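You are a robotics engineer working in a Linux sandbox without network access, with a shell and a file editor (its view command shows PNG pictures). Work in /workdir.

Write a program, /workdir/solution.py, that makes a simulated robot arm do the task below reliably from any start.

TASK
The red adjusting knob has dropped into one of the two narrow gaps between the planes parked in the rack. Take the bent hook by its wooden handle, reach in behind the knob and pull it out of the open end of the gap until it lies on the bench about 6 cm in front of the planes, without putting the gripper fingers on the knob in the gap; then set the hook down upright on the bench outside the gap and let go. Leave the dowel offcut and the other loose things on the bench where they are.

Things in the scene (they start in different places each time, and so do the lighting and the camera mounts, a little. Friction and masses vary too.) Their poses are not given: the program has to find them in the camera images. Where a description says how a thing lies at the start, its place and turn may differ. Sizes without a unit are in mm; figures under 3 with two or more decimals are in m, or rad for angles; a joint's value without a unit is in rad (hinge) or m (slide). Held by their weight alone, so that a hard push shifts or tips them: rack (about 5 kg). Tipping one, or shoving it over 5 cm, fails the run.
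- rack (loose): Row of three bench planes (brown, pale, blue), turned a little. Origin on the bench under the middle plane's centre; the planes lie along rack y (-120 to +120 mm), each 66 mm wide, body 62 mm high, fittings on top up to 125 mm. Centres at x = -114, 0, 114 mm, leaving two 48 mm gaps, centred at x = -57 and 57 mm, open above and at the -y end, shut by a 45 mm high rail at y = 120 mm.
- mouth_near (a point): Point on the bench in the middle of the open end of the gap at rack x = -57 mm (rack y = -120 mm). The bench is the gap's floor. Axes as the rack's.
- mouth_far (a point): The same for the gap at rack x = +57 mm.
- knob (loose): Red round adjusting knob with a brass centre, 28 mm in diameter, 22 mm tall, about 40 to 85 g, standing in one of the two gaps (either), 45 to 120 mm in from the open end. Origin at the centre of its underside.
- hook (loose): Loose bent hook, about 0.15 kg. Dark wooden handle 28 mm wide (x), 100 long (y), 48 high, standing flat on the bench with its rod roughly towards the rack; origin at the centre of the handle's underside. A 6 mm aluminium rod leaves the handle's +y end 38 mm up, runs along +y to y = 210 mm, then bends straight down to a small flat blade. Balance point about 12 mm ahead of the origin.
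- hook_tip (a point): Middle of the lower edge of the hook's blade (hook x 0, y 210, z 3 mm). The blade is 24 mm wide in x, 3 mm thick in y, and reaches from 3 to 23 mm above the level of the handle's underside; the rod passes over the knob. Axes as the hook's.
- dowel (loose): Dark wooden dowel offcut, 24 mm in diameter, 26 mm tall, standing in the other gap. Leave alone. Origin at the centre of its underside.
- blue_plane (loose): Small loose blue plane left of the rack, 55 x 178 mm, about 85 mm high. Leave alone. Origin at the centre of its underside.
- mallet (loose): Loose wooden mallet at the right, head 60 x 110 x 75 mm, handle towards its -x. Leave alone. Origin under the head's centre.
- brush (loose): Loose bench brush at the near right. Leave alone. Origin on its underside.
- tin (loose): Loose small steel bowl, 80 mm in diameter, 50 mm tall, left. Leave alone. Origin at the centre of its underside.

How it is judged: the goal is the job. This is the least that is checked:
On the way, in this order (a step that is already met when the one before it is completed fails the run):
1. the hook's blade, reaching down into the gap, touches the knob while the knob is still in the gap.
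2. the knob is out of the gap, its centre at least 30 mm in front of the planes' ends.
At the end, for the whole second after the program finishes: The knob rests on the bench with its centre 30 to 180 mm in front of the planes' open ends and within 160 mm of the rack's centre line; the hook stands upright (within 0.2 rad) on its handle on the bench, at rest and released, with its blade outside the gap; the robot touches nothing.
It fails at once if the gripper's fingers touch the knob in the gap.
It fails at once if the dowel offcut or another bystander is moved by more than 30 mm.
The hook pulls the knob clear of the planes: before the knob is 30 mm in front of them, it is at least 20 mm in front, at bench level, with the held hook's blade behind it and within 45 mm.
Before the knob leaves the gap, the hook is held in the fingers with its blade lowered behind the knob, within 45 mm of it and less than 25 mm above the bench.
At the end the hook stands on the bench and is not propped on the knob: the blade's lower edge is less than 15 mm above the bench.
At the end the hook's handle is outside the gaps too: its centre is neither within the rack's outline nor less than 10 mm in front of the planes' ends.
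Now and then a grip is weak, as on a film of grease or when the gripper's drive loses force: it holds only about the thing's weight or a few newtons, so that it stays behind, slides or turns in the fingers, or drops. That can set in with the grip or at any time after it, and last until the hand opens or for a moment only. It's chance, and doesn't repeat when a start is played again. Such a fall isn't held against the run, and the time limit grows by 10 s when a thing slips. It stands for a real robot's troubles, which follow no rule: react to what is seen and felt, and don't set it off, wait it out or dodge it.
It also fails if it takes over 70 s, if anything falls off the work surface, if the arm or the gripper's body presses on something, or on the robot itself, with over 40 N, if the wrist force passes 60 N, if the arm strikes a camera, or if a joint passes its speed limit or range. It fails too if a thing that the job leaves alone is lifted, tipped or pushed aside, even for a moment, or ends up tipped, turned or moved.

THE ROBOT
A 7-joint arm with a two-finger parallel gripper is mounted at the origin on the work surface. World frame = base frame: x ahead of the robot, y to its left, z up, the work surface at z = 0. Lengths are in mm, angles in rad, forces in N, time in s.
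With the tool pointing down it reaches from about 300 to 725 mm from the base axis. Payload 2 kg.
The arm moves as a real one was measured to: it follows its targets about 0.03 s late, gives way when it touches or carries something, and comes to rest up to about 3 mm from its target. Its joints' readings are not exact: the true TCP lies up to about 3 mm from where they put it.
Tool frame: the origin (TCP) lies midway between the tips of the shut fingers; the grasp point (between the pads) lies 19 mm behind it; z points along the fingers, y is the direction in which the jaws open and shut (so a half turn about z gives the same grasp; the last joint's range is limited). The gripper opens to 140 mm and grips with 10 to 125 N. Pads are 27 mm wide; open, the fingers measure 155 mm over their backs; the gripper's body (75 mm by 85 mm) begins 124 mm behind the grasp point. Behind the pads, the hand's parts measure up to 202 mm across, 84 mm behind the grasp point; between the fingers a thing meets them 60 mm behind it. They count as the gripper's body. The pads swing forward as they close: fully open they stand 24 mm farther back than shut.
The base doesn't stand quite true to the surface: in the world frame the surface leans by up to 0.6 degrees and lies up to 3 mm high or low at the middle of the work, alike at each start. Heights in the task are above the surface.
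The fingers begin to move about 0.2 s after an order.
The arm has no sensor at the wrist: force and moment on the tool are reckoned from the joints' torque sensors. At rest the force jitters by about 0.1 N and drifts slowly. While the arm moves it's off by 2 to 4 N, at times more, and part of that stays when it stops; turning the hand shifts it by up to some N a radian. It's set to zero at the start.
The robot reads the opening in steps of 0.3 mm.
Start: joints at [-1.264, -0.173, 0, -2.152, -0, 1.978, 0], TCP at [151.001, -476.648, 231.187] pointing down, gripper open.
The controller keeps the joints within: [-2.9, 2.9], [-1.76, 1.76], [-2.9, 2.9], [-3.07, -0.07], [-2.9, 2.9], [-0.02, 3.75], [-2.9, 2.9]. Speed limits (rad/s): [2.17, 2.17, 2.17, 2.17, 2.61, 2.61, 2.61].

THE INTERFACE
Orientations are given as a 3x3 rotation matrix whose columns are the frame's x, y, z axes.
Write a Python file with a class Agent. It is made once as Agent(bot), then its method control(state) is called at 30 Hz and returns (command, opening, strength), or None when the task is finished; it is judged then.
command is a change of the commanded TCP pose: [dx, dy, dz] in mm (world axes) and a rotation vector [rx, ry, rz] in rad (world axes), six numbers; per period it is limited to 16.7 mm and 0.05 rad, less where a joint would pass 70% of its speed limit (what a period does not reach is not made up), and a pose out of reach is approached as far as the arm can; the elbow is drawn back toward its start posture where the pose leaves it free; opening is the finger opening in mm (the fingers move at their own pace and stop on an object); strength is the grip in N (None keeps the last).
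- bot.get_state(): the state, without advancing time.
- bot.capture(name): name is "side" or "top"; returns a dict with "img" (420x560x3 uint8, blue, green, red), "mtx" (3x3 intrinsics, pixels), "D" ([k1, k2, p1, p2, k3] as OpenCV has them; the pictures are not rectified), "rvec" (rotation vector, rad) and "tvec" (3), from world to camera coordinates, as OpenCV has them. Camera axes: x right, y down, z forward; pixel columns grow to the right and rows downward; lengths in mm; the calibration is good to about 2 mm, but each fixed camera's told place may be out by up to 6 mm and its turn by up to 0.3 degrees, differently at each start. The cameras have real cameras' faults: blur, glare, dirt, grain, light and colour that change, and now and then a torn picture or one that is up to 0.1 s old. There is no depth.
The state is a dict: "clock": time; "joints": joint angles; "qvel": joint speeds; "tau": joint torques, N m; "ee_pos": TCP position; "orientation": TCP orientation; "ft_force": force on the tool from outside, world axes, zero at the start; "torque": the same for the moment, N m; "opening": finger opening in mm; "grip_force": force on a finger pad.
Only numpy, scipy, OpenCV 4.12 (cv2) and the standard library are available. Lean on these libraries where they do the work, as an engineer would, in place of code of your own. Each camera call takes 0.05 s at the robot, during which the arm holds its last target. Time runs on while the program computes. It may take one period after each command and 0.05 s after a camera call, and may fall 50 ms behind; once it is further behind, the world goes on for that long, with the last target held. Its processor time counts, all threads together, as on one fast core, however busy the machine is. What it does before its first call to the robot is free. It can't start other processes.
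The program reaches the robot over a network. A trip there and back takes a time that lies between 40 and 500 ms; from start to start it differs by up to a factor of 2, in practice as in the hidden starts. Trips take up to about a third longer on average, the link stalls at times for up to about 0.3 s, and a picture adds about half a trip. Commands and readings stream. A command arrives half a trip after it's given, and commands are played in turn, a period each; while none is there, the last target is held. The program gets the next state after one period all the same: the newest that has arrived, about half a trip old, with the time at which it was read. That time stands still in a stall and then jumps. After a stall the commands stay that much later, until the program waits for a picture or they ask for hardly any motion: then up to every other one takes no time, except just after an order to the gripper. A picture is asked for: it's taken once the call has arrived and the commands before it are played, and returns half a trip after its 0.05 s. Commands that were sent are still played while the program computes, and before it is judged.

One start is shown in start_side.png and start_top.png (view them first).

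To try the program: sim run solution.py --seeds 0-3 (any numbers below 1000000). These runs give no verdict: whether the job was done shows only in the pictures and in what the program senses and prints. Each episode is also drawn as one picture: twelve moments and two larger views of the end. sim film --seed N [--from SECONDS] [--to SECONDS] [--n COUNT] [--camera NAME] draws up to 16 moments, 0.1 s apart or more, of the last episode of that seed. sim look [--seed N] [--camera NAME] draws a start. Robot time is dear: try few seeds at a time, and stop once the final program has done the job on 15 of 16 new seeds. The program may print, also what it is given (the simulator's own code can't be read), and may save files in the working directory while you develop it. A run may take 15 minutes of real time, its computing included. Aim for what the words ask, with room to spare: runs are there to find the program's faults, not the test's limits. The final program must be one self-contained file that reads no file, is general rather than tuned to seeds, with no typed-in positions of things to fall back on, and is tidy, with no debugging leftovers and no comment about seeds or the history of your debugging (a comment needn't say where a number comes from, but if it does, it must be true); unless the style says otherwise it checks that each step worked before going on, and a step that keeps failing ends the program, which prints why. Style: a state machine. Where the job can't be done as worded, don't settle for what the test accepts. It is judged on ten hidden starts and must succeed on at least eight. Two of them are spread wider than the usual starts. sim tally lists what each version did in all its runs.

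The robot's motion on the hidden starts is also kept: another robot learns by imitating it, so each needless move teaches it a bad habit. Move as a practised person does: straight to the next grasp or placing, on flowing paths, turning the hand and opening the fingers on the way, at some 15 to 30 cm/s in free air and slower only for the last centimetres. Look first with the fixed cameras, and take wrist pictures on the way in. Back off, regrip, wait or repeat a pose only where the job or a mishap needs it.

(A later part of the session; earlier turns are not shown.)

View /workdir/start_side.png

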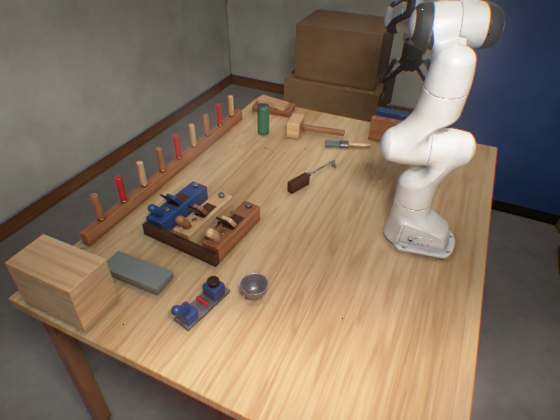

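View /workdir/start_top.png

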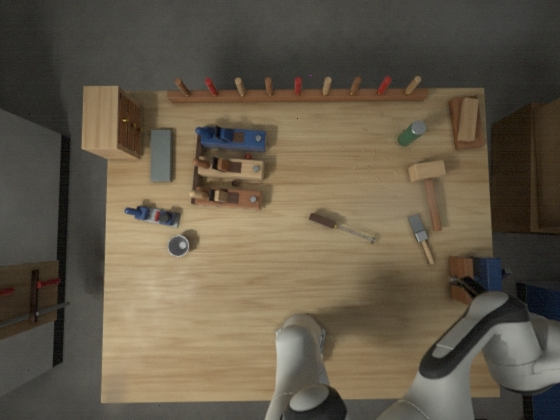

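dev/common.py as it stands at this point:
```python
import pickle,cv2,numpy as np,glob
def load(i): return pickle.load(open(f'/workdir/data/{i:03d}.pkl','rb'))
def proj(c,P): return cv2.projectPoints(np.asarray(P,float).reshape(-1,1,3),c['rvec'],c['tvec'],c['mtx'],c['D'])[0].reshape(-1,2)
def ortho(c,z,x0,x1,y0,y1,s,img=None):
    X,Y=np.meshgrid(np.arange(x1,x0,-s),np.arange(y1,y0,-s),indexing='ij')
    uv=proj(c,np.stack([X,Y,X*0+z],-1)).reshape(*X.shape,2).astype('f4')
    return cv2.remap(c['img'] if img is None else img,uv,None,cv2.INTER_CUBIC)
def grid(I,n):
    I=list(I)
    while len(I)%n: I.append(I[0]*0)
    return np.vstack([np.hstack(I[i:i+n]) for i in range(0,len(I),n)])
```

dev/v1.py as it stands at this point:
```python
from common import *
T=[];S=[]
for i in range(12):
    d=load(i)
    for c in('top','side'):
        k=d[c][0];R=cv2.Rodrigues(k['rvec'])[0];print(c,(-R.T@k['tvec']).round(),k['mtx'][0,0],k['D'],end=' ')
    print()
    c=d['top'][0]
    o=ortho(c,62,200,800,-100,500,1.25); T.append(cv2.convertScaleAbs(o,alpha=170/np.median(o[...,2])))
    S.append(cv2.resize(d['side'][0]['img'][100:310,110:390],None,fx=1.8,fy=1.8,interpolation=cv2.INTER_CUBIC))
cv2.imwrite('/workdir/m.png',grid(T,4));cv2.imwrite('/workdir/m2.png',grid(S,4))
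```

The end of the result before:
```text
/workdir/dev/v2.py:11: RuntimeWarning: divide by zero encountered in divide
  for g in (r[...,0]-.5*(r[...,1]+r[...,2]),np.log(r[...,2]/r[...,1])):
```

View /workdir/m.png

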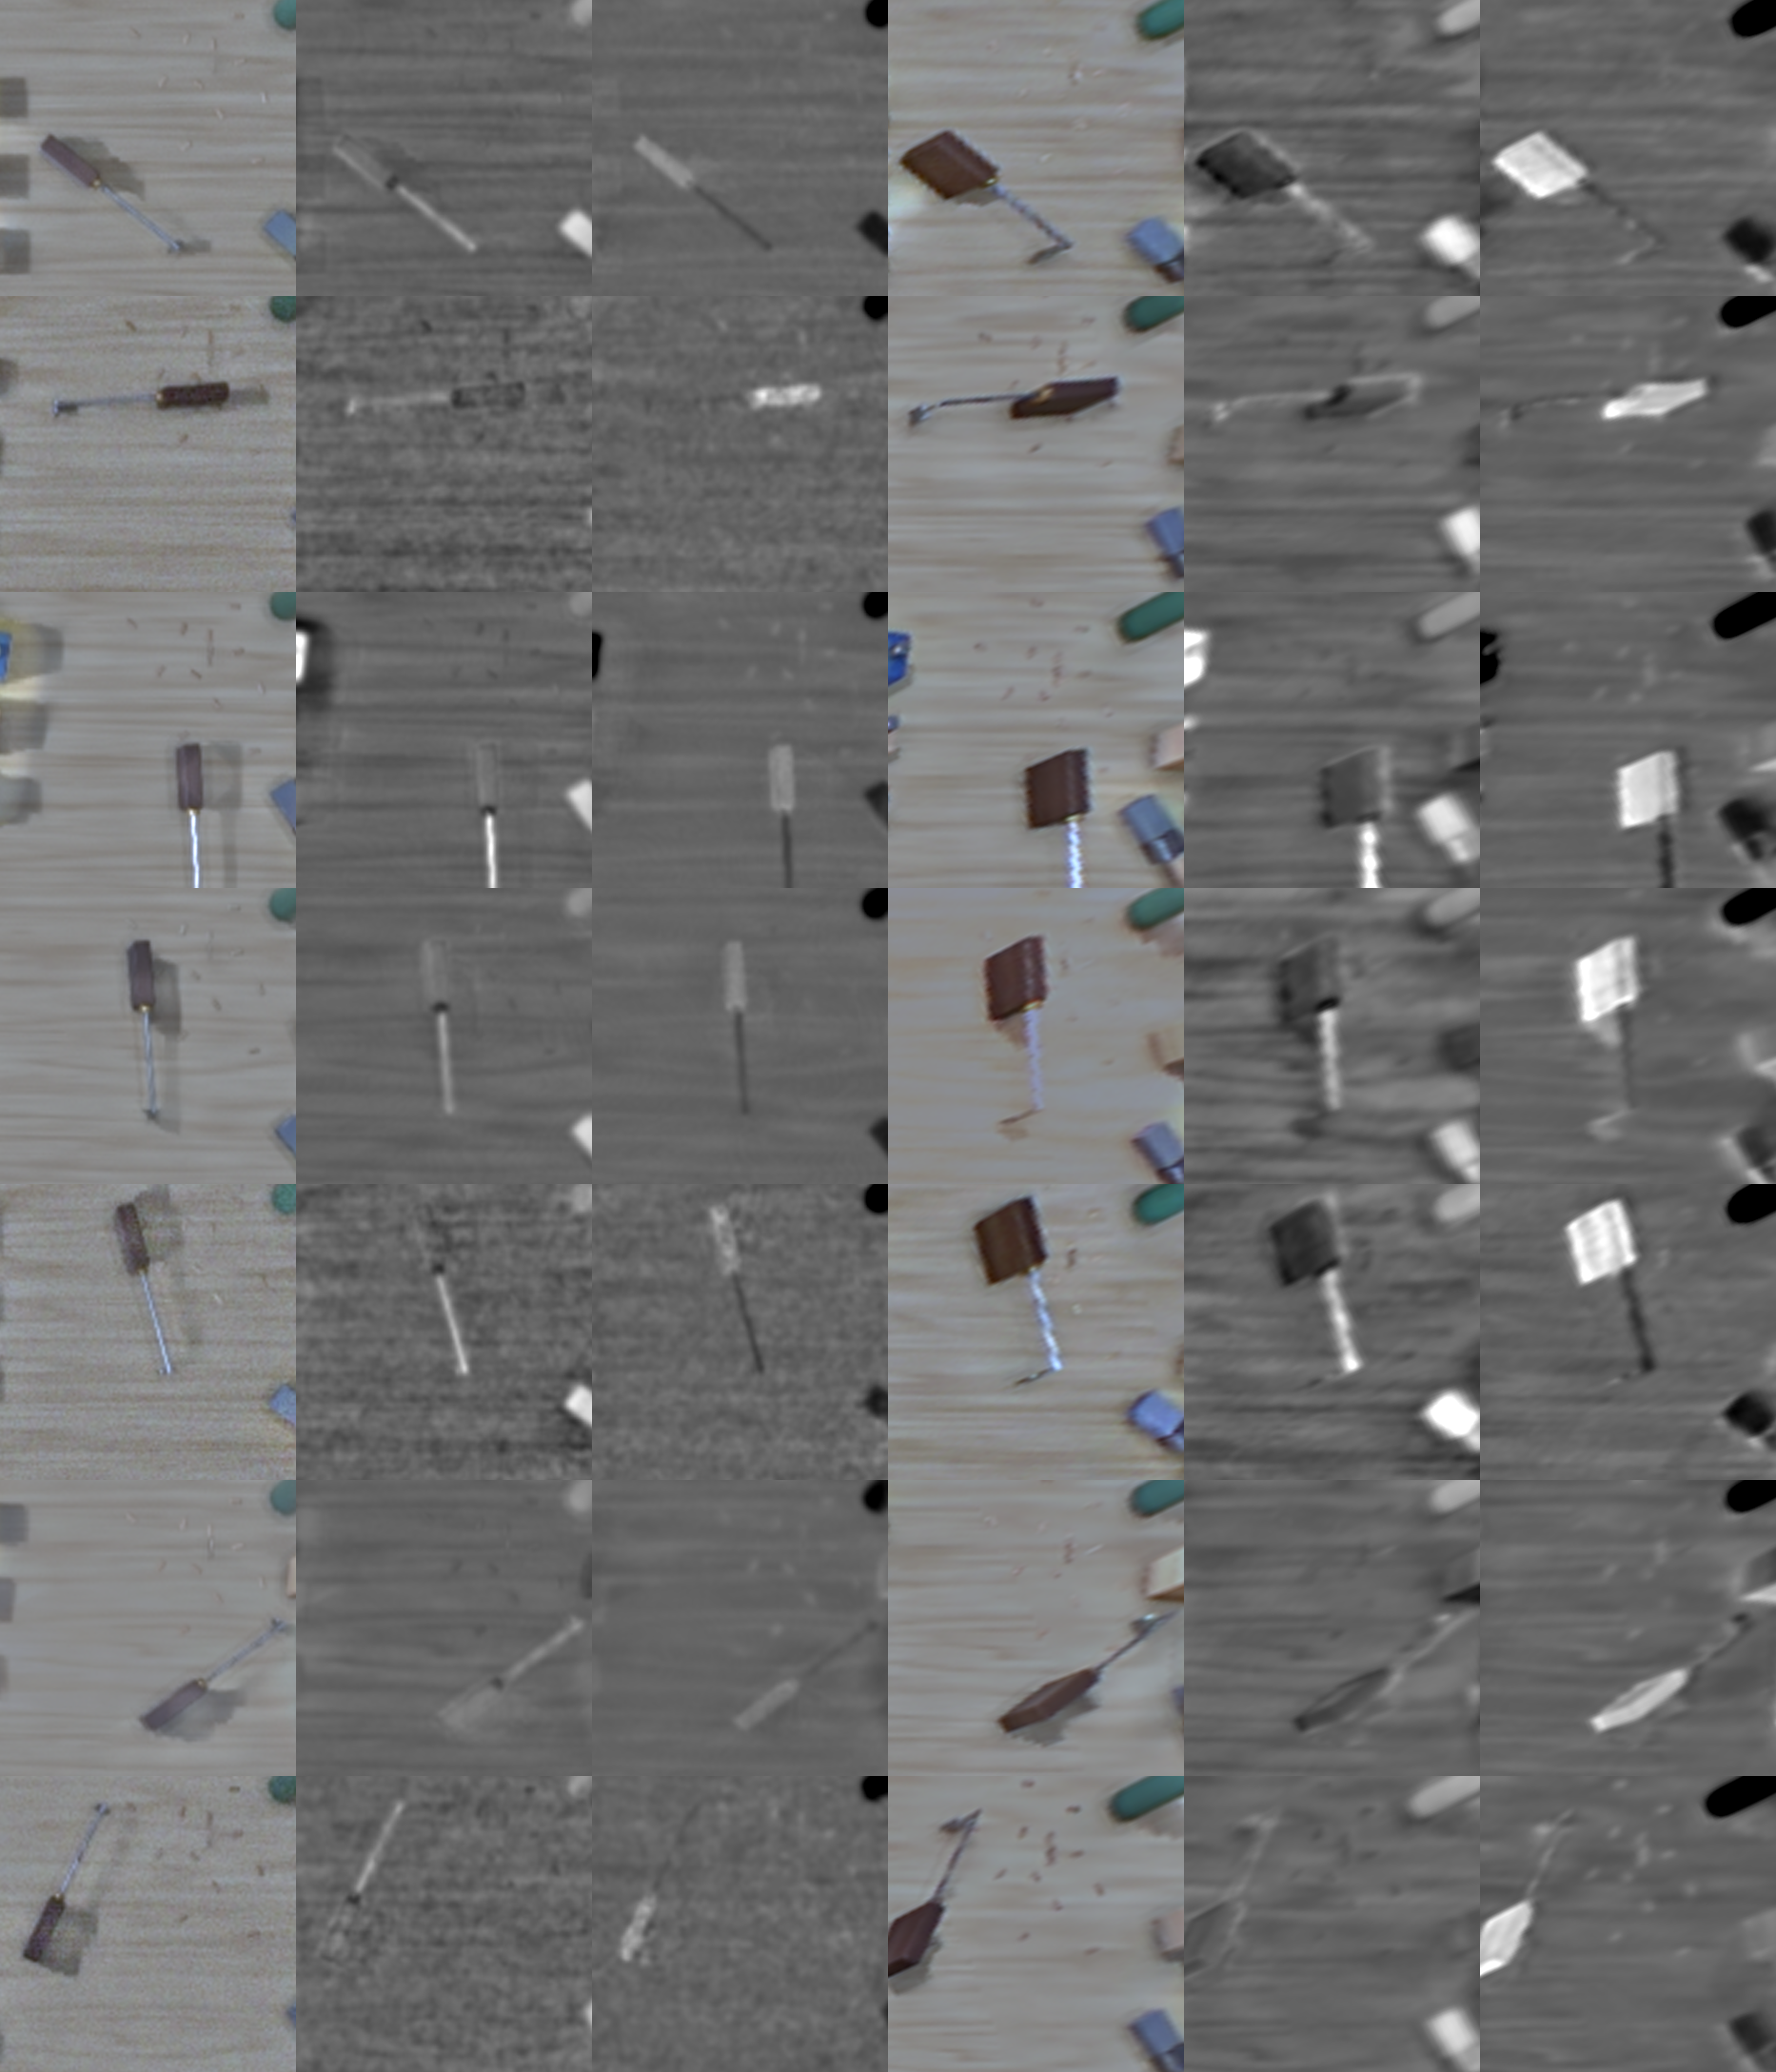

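```bash
cd /workdir; cat > dev/p1.py <<'E'
"""Pull the red knob out of the plane rack with the bent hook.

Lengths are in mm, angles in rad. A pose is a 4x4 matrix in the world frame.
"""
import itertools

import cv2
import numpy as np
from scipy.optimize import least_squares
from scipy.spatial.transform import Rotation

cv2.setNumThreads(1)

# The things, each in its own frame.
PLANE_XS, PLANE_HALF_WIDTH, PLANE_TOP = (-114, 0, 114), 33, 62
GAP_X, GAP_HALF_WIDTH, MOUTH_Y = 57, 24, -120
RACK_HALF_SIZE = np.array([147, 120])
KNOB_RADIUS, KNOB_TOP = 14, 22
HANDLE_WIDTH, HANDLE_END, HANDLE_TOP = 28, 50, 48
ROD_Z, TIP_Y, BALANCE_Y = 38, 210, 12

# The part of the bench that is searched, and the cell size of its map.
MAP_CORNER, MAP_SIZE, MAP_CELL = np.array([150, -600]), (720, 1280), 4


# ---------------------------------------------------------------- geometry

def pose(x=0.0, y=0.0, z=0.0, yaw=0.0, pitch=0.0, roll=0.0):
    """Pose turned by yaw about z, then pitch about its x, then roll about its y."""
    frame = np.eye(4)
    frame[:3, :3] = Rotation.from_euler("ZXY", [yaw, pitch, roll]).as_matrix()
    frame[:3, 3] = x, y, z
    return frame


def to_world(frame, points):
    return np.asarray(points, float) @ frame[:3, :3].T + frame[:3, 3]


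def to_local(frame, points):
    return (np.asarray(points, float) - frame[:3, 3]) @ frame[:3, :3]


def yaw_of(frame):
    return np.arctan2(frame[1, 0], frame[0, 0])


def wrap(angle):
    return (angle + np.pi) % (2 * np.pi) - np.pi


def lattice(xs, ys, zs):
    """All points with the given coordinates; two of each give a box's corners."""
    return np.stack(np.meshgrid(xs, ys, zs, indexing="ij"), -1).reshape(-1, 3).astype(float)


def cylinder(x, y, radius, zs):
    turns = np.linspace(0, 2 * np.pi, 10, endpoint=False)
    return np.array([(x + radius * np.cos(a), y + radius * np.sin(a), z) for a in turns for z in zs])


# ---------------------------------------------------------------- pictures

class View:
    """One picture with its camera. Colours are relative to the bench's."""

    def __init__(self, shot, shift=(0.0, 0.0)):
        self.shot = shot
        self.shift = np.array(shift)
        self.rotation = cv2.Rodrigues(np.asarray(shot["rvec"], float))[0]
        image = shot["img"]
        small = cv2.resize(image, None, fx=0.25, fy=0.25, interpolation=cv2.INTER_AREA)
        surround = cv2.resize(cv2.medianBlur(small, 13).astype(np.float32), image.shape[1::-1])
        raw = image.astype(np.float32) + 2
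        bench = self.sample(raw, lattice(range(250, 700, 20), range(-350, 400, 20), 0))
        self.colour = raw / np.median(bench, axis=0)
        self.contrast = raw / (surround + 2)

    def project(self, points):
        shot = self.shot
        pixels = cv2.projectPoints(np.reshape(points, (-1, 1, 3)).astype(float),
                                   shot["rvec"], shot["tvec"], shot["mtx"], shot["D"])[0]
        return pixels.reshape(*np.shape(points)[:-1], 2) + self.shift

    def sample(self, image, points):
        """The image's values at world points, given as a list or a table."""
        pixels = self.project(points).astype(np.float32)
        values = cv2.remap(image, pixels.reshape(len(pixels), -1, 2), None, cv2.INTER_LINEAR,
                           borderMode=cv2.BORDER_REPLICATE)
        return values.reshape(pixels.shape[:-1] + image.shape[2:])

    def bench_map(self, image, z):
        """The image rectified at height z; rows run along x, columns along y."""
        xs, ys = (np.arange(0, size, MAP_CELL) + low for low, size in zip(MAP_CORNER, MAP_SIZE))
        return self.sample(image, lattice(xs, ys, z).reshape(len(xs), len(ys), 3))

    def mask(self, solids, margin):
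        """Marks the pixels within a margin of the solids' outlines."""
        mask = np.zeros(self.colour.shape[:2], np.uint8)
        for solid in solids:
            cv2.fillConvexPoly(mask, cv2.convexHull(np.rint(self.project(solid)).astype(np.int32)), 1)
        return cv2.dilate(mask, cv2.getStructuringElement(cv2.MORPH_ELLIPSE, (2 * margin + 1,) * 2))


def tints(bgr):
    """Brightness, blueness and redness. Shadows show mainly in the first, so it counts less."""
    return bgr @ np.array([[0.07, 0.6, 0], [0.07, -0.3, -1], [0.07, -0.3, 1]], np.float32)


class Patch:
    """Some pixels of a view, to be explained by evenly coloured convex solids."""

    def __init__(self, view, image, mask):
        rows, cols = np.nonzero(mask)
        self.view = view
        self.pixels = np.array([cols, rows], float)
        self.values = tints(image[rows, cols]).astype(float)
        spread = (self.pixels - self.pixels.mean(axis=1, keepdims=True)) / 30
        self.backdrop = np.vstack([np.ones(len(rows)), spread])

    def cover(self, solid):
        """How much of each pixel a solid covers; two points stand for a thin rod."""
        corners = self.view.project(solid)
        if len(corners) == 2:
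            axis, offset = corners[1] - corners[0], self.pixels - corners[0][:, None]
            along = np.clip(axis @ offset / (axis @ axis + 1e-9), 0, 1)
            return np.exp(-0.5 * ((offset - np.outer(axis, along)) ** 2).sum(axis=0))
        hull = corners[cv2.convexHull(corners.astype(np.float32), returnPoints=False).ravel()]
        edges = np.roll(hull, -1, axis=0) - hull
        inward = edges[:, ::-1] * (-1, 1) / np.linalg.norm(edges, axis=1, keepdims=True)
        depth = (inward @ self.pixels - (inward * hull).sum(axis=1, keepdims=True)).min(axis=0)
        return 0.5 + 0.5 * np.tanh(depth)

    def misfit(self, solids):
        """What is left after painting the solids, back to front, in their best colours."""
        layers, bare = [], np.ones(len(self.values))
        for solid in reversed(solids):
            layers.append(bare * self.cover(solid))
            bare = bare - layers[-1]
        design = np.vstack(layers + [bare * self.backdrop])
        colours = np.linalg.solve(design @ design.T + 1e-3 * np.eye(len(design)), design @ self.values)
        return (self.values - design.T @ colours).ravel()

    def explained(self, solids):
        """The share of the patch's variation that the solids account for."""
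        return 1 - np.sum(self.misfit(solids) ** 2) / np.sum(self.misfit([]) ** 2)


def refine(misfit, start, scale):
    """Least squares from a start; scale gives each parameter's likely error."""
    start, scale = np.array(start, float), np.array(scale, float)
    fit = least_squares(lambda step: misfit(start + step * scale), np.zeros(len(start)),
                        ftol=1e-4, xtol=1e-3, max_nfev=15)
    return start + fit.x * scale


def placed(frame, solids):
    return [to_world(frame, solid) for solid in solids]


def stencil(rectangles, yaw, reach):
    """A map-scale drawing of (x, y, half width, half length, value) rectangles turned by yaw."""
    ticks = np.arange(-reach, reach + 1, MAP_CELL)
    x, y, _ = to_local(pose(yaw=yaw), lattice(ticks, ticks, 0)).T
    drawing = np.zeros((len(x), np.size(rectangles[0][4])))
    for cx, cy, half_x, half_y, value in rectangles:
        depth = np.minimum(half_x - abs(x - cx), half_y - abs(y - cy))
        drawing += np.clip(0.5 + depth / MAP_CELL, 0, 1)[:, None] * (np.array(value) - drawing)
    return drawing.reshape(len(ticks), len(ticks), -1).astype(np.float32)


# ---------------------------------------------------------------- rack and knob

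def rack_solids():
    """The planes' bodies, their top faces, and the throat and steel button on each."""
    spans = [(x - PLANE_HALF_WIDTH, x + PLANE_HALF_WIDTH) for x in reversed(PLANE_XS)]
    return ([lattice(span, (MOUTH_Y, -MOUTH_Y), (0, PLANE_TOP)) for span in spans]
            + [lattice(span, (MOUTH_Y, -MOUTH_Y), PLANE_TOP) for span in spans]
            + [lattice((x - 19, x + 19), (-42, 40), PLANE_TOP) for x in PLANE_XS]
            + [cylinder(x, -96, 11, (PLANE_TOP, PLANE_TOP + 8)) for x in PLANE_XS])


RACK_SOLIDS = rack_solids()
# Rough log tints from above: rail, brown, pale and blue plane, dark fittings.
RACK_SKETCH = ([(0, 128, 147, 9, (-0.15, 0.05, 0.15)),
                (-114, 0, 33, 120, (-0.08, -0.03, 0.2)),
                (0, 0, 33, 120, (0.02, 0, 0.05)),
                (114, 0, 33, 120, (-0.12, 0.7, -0.5))]
               + [(x, 10, 19, 50, (-0.15, 0.03, 0.15)) for x in PLANE_XS[:2]])


def find_rack(top):
    """The rack's pose from the top picture, or None."""
    chart = tints(np.log(top.bench_map(top.colour, PLANE_TOP)))
    reach, pad = 180, 180 // MAP_CELL
    chart = cv2.copyMakeBorder(chart, pad, pad, pad, pad, cv2.BORDER_CONSTANT)
    matches = []
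    for yaw in np.arange(-0.72, 0.73, 0.08):
        scores = cv2.matchTemplate(chart, stencil(RACK_SKETCH, yaw, reach), cv2.TM_CCOEFF_NORMED)
        _, score, _, (col, row) = cv2.minMaxLoc(scores)
        matches.append((score, *(MAP_CORNER + MAP_CELL * np.array([row, col])), yaw))
    score, *place = max(matches)
    for _ in range(2):
        front = lattice((-165, 165), (MOUTH_Y - 20, -10), PLANE_TOP)
        patch = Patch(top, top.colour, top.mask([to_world(on_bench(place), front)], 0))
        place = refine(lambda p: patch.misfit(placed(on_bench(p), RACK_SOLIDS)), place, (4, 4, 0.03))
    rack = on_bench(place)
    DBG.update(rack_score=score, rack_expl=patch.explained(placed(rack, RACK_SOLIDS)))  #DBG
    return rack if score > 0.4 and patch.explained(placed(rack, RACK_SOLIDS)) > 0.6 else None


def on_bench(place):
    x, y, yaw = place
    return pose(x, y, 0, yaw)


def align_side(side, rack):
    """Shifts the side picture so that it shows the rack where the top picture does."""
    solids = placed(rack, RACK_SOLIDS)
    front = to_world(rack, lattice((-165, 165), (MOUTH_Y - 20, -55), (20, PLANE_TOP)))

    def misfit(shift):
        side.shift = np.array(shift, float)
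        return patch.misfit(solids)

    patch = Patch(side, side.colour, side.mask([front], 2))
    shift = min(itertools.product((-4, -2, 0, 2, 4), repeat=2), key=lambda s: np.sum(misfit(s) ** 2))
    side.shift = np.array(shift, float)
    patch = Patch(side, side.colour, side.mask([front], 0))
    side.shift = refine(misfit, shift, (1, 1))


def find_knob(top, rack, xs, ys):
    """The knob's place in the rack's frame, searched at the given rack x and y, or None."""
    redness = tints(np.log(cv2.GaussianBlur(top.colour, (0, 0), 1.0)))[..., 2]
    redness = cv2.GaussianBlur(redness, (0, 0), 0.7)
    spots = lattice(xs, ys, KNOB_TOP - 4)
    centres = top.project(to_world(rack, spots))
    per_mm = np.linalg.norm(top.project(to_world(rack, spots[0] + (1, 0, 0))) - centres[0])

    def ring(radius):
        pixels = centres[:, None] + cylinder(0, 0, radius * per_mm, [0])[:, :2]
        return cv2.remap(redness, pixels.astype(np.float32), None, cv2.INTER_LINEAR)

    outside = ring(KNOB_RADIUS + 7)
    scores = (ring(5) + ring(9)).mean(axis=1) / 2 - np.maximum(outside, 0).mean(axis=1)
    best = np.argmax(scores)
    DBG.update(knob=scores[best], knob2=scores[np.linalg.norm(spots - spots[best], axis=1) > 30].max())  #DBG
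    return spots[best] * (1, 1, 0)


# ---------------------------------------------------------------- hook

HANDLE = lattice((-HANDLE_WIDTH / 2, HANDLE_WIDTH / 2), (-HANDLE_END, HANDLE_END), (0, HANDLE_TOP))
FERRULE = lattice((-5, 5), (HANDLE_END, HANDLE_END + 8), (ROD_Z - 5, ROD_Z + 5))
ROD = lattice(0, (HANDLE_END + 12, TIP_Y - 2), ROD_Z)
SHANK = lattice(0, TIP_Y, (23, ROD_Z - 3))
BLADE = lattice((-10, 10), TIP_Y, 13)
HOOK_SOLIDS = [BLADE, SHANK, FERRULE, HANDLE, ROD]


def rack_distance(rack, points):
    """How far points are outside the rack's outline, seen from above; negative inside."""
    beyond = abs(to_local(rack, points)[..., :2]) - RACK_HALF_SIZE
    return np.linalg.norm(np.maximum(beyond, 0), axis=-1) + np.minimum(beyond.max(axis=-1), 0)


def best_rod(top, image, places, z):
    """Of the hook places (x, y, yaw), the one whose rod lies best on a thin grey line."""
    blueness = cv2.GaussianBlur(tints(image)[..., 1], (0, 0), 0.7)
    x, y, yaw = np.transpose(places)[:, :, None]
    across, along, _ = lattice((-9, 0, 9), np.linspace(ROD[0, 1], ROD[1, 1], 16), 0).T
    points = np.stack(np.broadcast_arrays(x + across * np.cos(yaw) - along * np.sin(yaw),
                                          y + across * np.sin(yaw) + along * np.cos(yaw), z + ROD_Z), -1)
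    left, middle, right = top.sample(blueness, points).reshape(-1, 3, 4, 4).mean(axis=3).swapaxes(0, 1)
    scores = np.sort(middle - np.maximum(left, right), axis=1)[:, :3].mean(axis=1)
    return places[np.argmax(scores)], scores.max()


def handle_candidates(top, rack, count=5):
    """Dark reddish bars of the handle's size outside the rack, as (score, x, y, yaw)."""
    chart = tints(np.log(top.bench_map(top.contrast, ROD_Z)))
    chart = np.clip(chart[..., 2] - chart[..., 0], 0, None)
    yaws, responses = np.arange(0, np.pi, np.pi / 18), []
    for yaw in yaws:
        bar = stencil([(0, 0, HANDLE_WIDTH / 2, HANDLE_END, 1)], yaw, 76)[..., 0]
        rim = stencil([(0, 0, HANDLE_WIDTH / 2 + 14, HANDLE_END + 20, 1)], yaw, 76)[..., 0] - bar
        responses.append(cv2.filter2D(chart, -1, bar / bar.sum() - rim / rim.sum()))
    scores = np.max(responses, axis=0)
    cells = MAP_CORNER + MAP_CELL * np.moveaxis(np.indices(scores.shape), 0, -1)
    scores[rack_distance(rack, np.dstack([cells, np.zeros(scores.shape)])) < 15] = 0
    for _ in range(count):
        _, score, _, (col, row) = cv2.minMaxLoc(scores)
        yield score, *cells[row, col], yaws[np.argmax([response[row, col] for response in responses])]
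        cv2.circle(scores, (col, row), 60 // MAP_CELL, 0, -1)


def find_hook(top, side, rack):
    """The pose of the hook standing free on the bench, or None."""
    options = []
    for bar, x, y, yaw in handle_candidates(top, rack):
        turns = np.arange(-0.2, 0.21, 0.02)
        places = [(x + off * np.cos(yaw), y + off * np.sin(yaw), yaw + turn)
                  for off in (-4, 0, 4) for turn in np.r_[turns, turns + np.pi]]
        place, rod = best_rod(top, top.contrast, places, 0)
        core = to_world(on_bench(place), lattice(0, range(-30, 31, 10), (20, 30)))
        dark = 1 - np.median(side.sample(side.contrast, core)[:, 1])
        options.append((bar * max(rod, 0) * max(dark, 0.05), place))
    DBG.update(opts=np.sort([o[0] for o in options])[::-1][:2]*1000)  #DBG
    _, place = max(options)
    for _ in range(2):
        patch = Patch(top, top.contrast, top.mask(placed(on_bench(place), HOOK_SOLIDS), 4))
        place = refine(lambda p: patch.misfit(placed(on_bench(p), HOOK_SOLIDS)), place, (4, 4, 0.03))
    DBG.update(hook_expl=patch.explained(placed(on_bench(place), HOOK_SOLIDS)))  #DBG
    return on_bench(place)
DBG = {}  #DBG
E
cat > dev/t1.py <<'E'
import os; os.environ['OPENBLAS_NUM_THREADS']='1'
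from common import *
from p1 import *
import time,sys
np.set_printoptions(precision=3,suppress=True,linewidth=200)
def draw(v,solids,c,half,k=3):
    u=np.rint(v.project(c)).astype(int);x0,y0=u-half
    im=cv2.getRectSubPix(np.clip(v.colour*(110,145,175),0,255).astype('u1'),(2*half[0]+1,2*half[1]+1),tuple(map(float,u)))
    im=cv2.resize(im,None,fx=k,fy=k,interpolation=cv2.INTER_CUBIC)
    for s in solids:
        p=((v.project(s)-(x0,y0)+.5)*k-.5)
        cv2.polylines(im,[cv2.convexHull((p*16).astype('i4'))],True,(0,255,0),1,cv2.LINE_AA,4)
    return im
if __name__=='__main__':
  T=[];S=[]
  for i in range(12):
    d=load(i)
    for j in range(2):
        t=[time.time()];top,side=View(d['top'][j]),View(d['side'][j]);t+=[time.time()]
        rack=find_rack(top);t+=[time.time()];align_side(side,rack);t+=[time.time()]
        k=find_knob(top,rack,np.r_[-69:-44,45:70],np.arange(-130,60));t+=[time.time()]
        h=find_hook(top,side,rack);t+=[time.time()]
        P=[Patch(v,v.contrast,v.mask(placed(h,HOOK_SOLIDS),4)&~v.mask(placed(rack,RACK_SOLIDS[:3]),2)) for v in(top,side)]
        q=refine(lambda p:np.concatenate([a.misfit(placed(h@pose(*p),HOOK_SOLIDS)) for a in P]),np.zeros(5),(3,3,3,.02,.02))
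        print(i,rack[:2,3].round(1),round(yaw_of(rack),3),side.shift.round(1),k[:2],h[:2,3].round(1),round(yaw_of(h),3),q,*[f'{a}={np.round(b,2)!s}' for a,b in DBG.items()])
    sol=placed(rack,RACK_SOLIDS[3:]+[cylinder(*k[:2],14,[18])])+placed(h,HOOK_SOLIDS)
    c=(rack[:3,3]+to_world(h,(0,80,0)))/2
    T.append(draw(top,sol,c,np.array((105,60))));S.append(draw(side,sol,c,np.array((105,70))))
  print(np.diff(t))
  cv2.imwrite('/workdir/m.png',grid(T,3));cv2.imwrite('/workdir/m2.png',grid(S,3))
E
python3 dev/t1.py
```

View /workdir/m.png

View /workdir/m2.png

```text
0 [484.5 187. ] 0.028 [ 0.1 -0.2] [ 60. -70.] [504.8 -79.8] 2.453 [-0.502  0.972 -2.996 -0.005  0.038] rack_score=0.71 rack_expl=0.84 knob=0.34 knob2=0.05 opts=[3.62 0.01] hook_expl=0.64
0 [484.5 187. ] 0.028 [ 0.1 -0.2] [ 60. -70.] [504.9 -80.1] 2.452 [-0.457  0.993 -3.168 -0.005  0.039] rack_score=0.72 rack_expl=0.84 knob=0.33 knob2=0.04 opts=[3.59 0.02] hook_expl=0.64
1 [530.1 225.1] -0.116 [-1.5  1.4] [ 54. -30.] [ 600.3 -266.4] 0.075 [ 0.665  0.61  -1.826  0.005  0.025] rack_score=0.79 rack_expl=0.79 knob=0.29 knob2=0.06 opts=[3.09 0.05] hook_expl=0.73
1 [530.3 225. ] -0.117 [-1.5  1.4] [ 54. -30.] [ 600.  -266.6] 0.069 [ 0.97   0.446 -1.866  0.005  0.012] rack_score=0.79 rack_expl=0.79 knob=0.29 knob2=0.06 opts=[3.5 0.1] hook_expl=0.75
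2 [425.8 308.7] 0.14 [ 0.9 -0.7] [ 56. -76.] [ 428.6 -271. ] -0.774 [ 1.86   3.96  -4.478  0.02   0.04 ] rack_score=0.74 rack_expl=0.83 knob=0.32 knob2=0.02 opts=[2.67 0.11] hook_expl=0.72
2 [425.8 308.7] 0.14 [ 0.9 -0.7] [ 56. -76.] [ 428.7 -271. ] -0.774 [ 1.828  3.922 -4.425  0.021  0.041] rack_score=0.74 rack_expl=0.83 knob=0.32 knob2=0.03 opts=[2.77 0.07] hook_expl=0.72
3 [553.2 154.8] -0.145 [1.9 2.6] [59. -9.] [ 468.9 -260.5] 1.626 [-0.054 -0.755 -0.343 -0.003  0.013] rack_score=0.82 rack_expl=0.89 knob=0.12 knob2=0.0 opts=[13.84  0.16] hook_expl=0.87
3 [553.2 154.8] -0.145 [1.9 2.6] [59. -9.] [ 468.9 -260.5] 1.626 [-0.059 -0.737 -0.334 -0.003  0.013] rack_score=0.82 rack_expl=0.89 knob=0.12 knob2=0.0 opts=[13.97  0.18] hook_expl=0.87
4 [603.4 287.3] -0.127 [-1.2  1.9] [ 60. -40.] [627.4 -73.1] 1.259 [-0.347  0.102 -1.222 -0.003  0.029] rack_score=0.67 rack_expl=0.8 knob=0.33 knob2=0.05 opts=[12.06  0.26] hook_expl=0.76
4 [603.4 287.2] -0.126 [-1.2  1.9] [ 60. -40.] [627.4 -73. ] 1.259 [-0.176 -0.387 -1.277 -0.002  0.024] rack_score=0.67 rack_expl=0.79 knob=0.33 knob2=0.05 opts=[11.45  0.18] hook_expl=0.77
5 [553.6 254.2] -0.065 [-0.9  0.9] [-60. -52.] [461.5 552. ] 0.002 [  5.01   -1.189 -20.818   0.024   0.039] rack_score=0.75 rack_expl=0.87 knob=0.27 knob2=0.04 opts=[0.61 0.01] hook_expl=0.15
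5 [553.6 254.2] -0.065 [-0.9  0.9] [-60. -52.] [461.2 551.9] -0.0 [  4.888  -1.024 -19.975   0.022   0.034] rack_score=0.75 rack_expl=0.87 knob=0.27 knob2=0.04 opts=[0.53 0.  ] hook_expl=0.15
6 [521.8 214.1] -0.03 [-1.4 -0. ] [-49. -32.] [ 251.6 -599.9] -3.137 [ 1.417 -6.171 23.171 -0.001 -0.16 ] rack_score=0.8 rack_expl=0.85 knob=0.35 knob2=0.04 opts=[1.13 0.44] hook_expl=0.28
6 [521.6 214. ] -0.029 [-1.4 -0. ] [-49. -30.] [ 254.4 -602.7] 0.058 [ 0.908 10.13   8.723 -0.018  0.179] rack_score=0.8 rack_expl=0.84 knob=0.3 knob2=0.04 opts=[0.4  0.05] hook_expl=0.32
7 [465.2 305.7] -0.074 [-1.9  1.1] [ 59. -45.] [ 422.9 -211.3] -2.56 [ 0.322 -0.514  0.137 -0.003  0.01 ] rack_score=0.76 rack_expl=0.83 knob=0.33 knob2=0.05 opts=[6.05 0.19] hook_expl=0.74
7 [465.2 305.7] -0.074 [-1.9  1.1] [ 59. -44.] [ 423.  -211.4] -2.56 [ 0.33  -0.453 -0.13  -0.003  0.009] rack_score=0.75 rack_expl=0.83 knob=0.33 knob2=0.05 opts=[6.12 0.22] hook_expl=0.74
8 [583.6 222.7] 0.09 [ 2.  -0.5] [-54. -50.] [527.8  -2.2] -2.924 [-0.153 -0.526  1.396  0.003 -0.007] rack_score=0.77 rack_expl=0.8 knob=0.36 knob2=0.12 opts=[9.81 0.  ] hook_expl=0.76
8 [583.8 222.7] 0.089 [ 2.  -0.4] [-55. -50.] [527.8  -2.6] -2.925 [-0.128 -0.78   1.531  0.003 -0.007] rack_score=0.76 rack_expl=0.79 knob=0.36 knob2=0.15 opts=[9.5 0.3] hook_expl=0.76
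9 [599.8 204.7] -0.14 [-3.5 -0.7] [-62. -10.] [ 406.5 -236.3] -2.491 [-0.104  0.632 -2.195 -0.01   0.025] rack_score=0.72 rack_expl=0.84 knob=0.1 knob2=0.01 opts=[1.3  0.04] hook_expl=0.69
9 [599.8 204.8] -0.14 [-3.5 -0.7] [-63.  -9.] [ 406.6 -236.5] -2.49 [-0.093  0.573 -2.214 -0.01   0.026] rack_score=0.73 rack_expl=0.84 knob=0.09 knob2=0.01 opts=[1.3  0.05] hook_expl=0.68
10 [488.7 225.7] 0.085 [0.6 4. ] [-55. -10.] [517.9 -37.9] -2.01 [-0.84   0.958  0.425 -0.01  -0.022] rack_score=0.79 rack_expl=0.82 knob=0.21 knob2=0.06 opts=[4.14 0.11] hook_expl=0.64
10 [488.7 226. ] 0.087 [0.7 3.9] [-55.  -9.] [517.6 -38.2] -2.009 [-1.082  1.861 -0.429 -0.01  -0.021] rack_score=0.79 rack_expl=0.82 knob=0.18 knob2=0.05 opts=[4.17 0.26] hook_expl=0.64
11 [551.6 233.6] -0.104 [-0.8  2.8] [55. -8.] [ 557.7 -157.5] 0.31 [ 0.797  1.703 -1.167  0.009  0.044] rack_score=0.84 rack_expl=0.87 knob=0.29 knob2=0.03 opts=[5.84 0.  ] hook_expl=0.8
11 [551.6 233.6] -0.104 [-0.8  2.8] [54. -8.] [ 557.7 -157.5] 0.31 [ 0.759  1.702 -1.107  0.009  0.044] rack_score=0.83 rack_expl=0.87 knob=0.29 knob2=0.03 opts=[5.39 0.01] hook_expl=0.79
[0.015 0.423 0.1   0.013 0.154]
```

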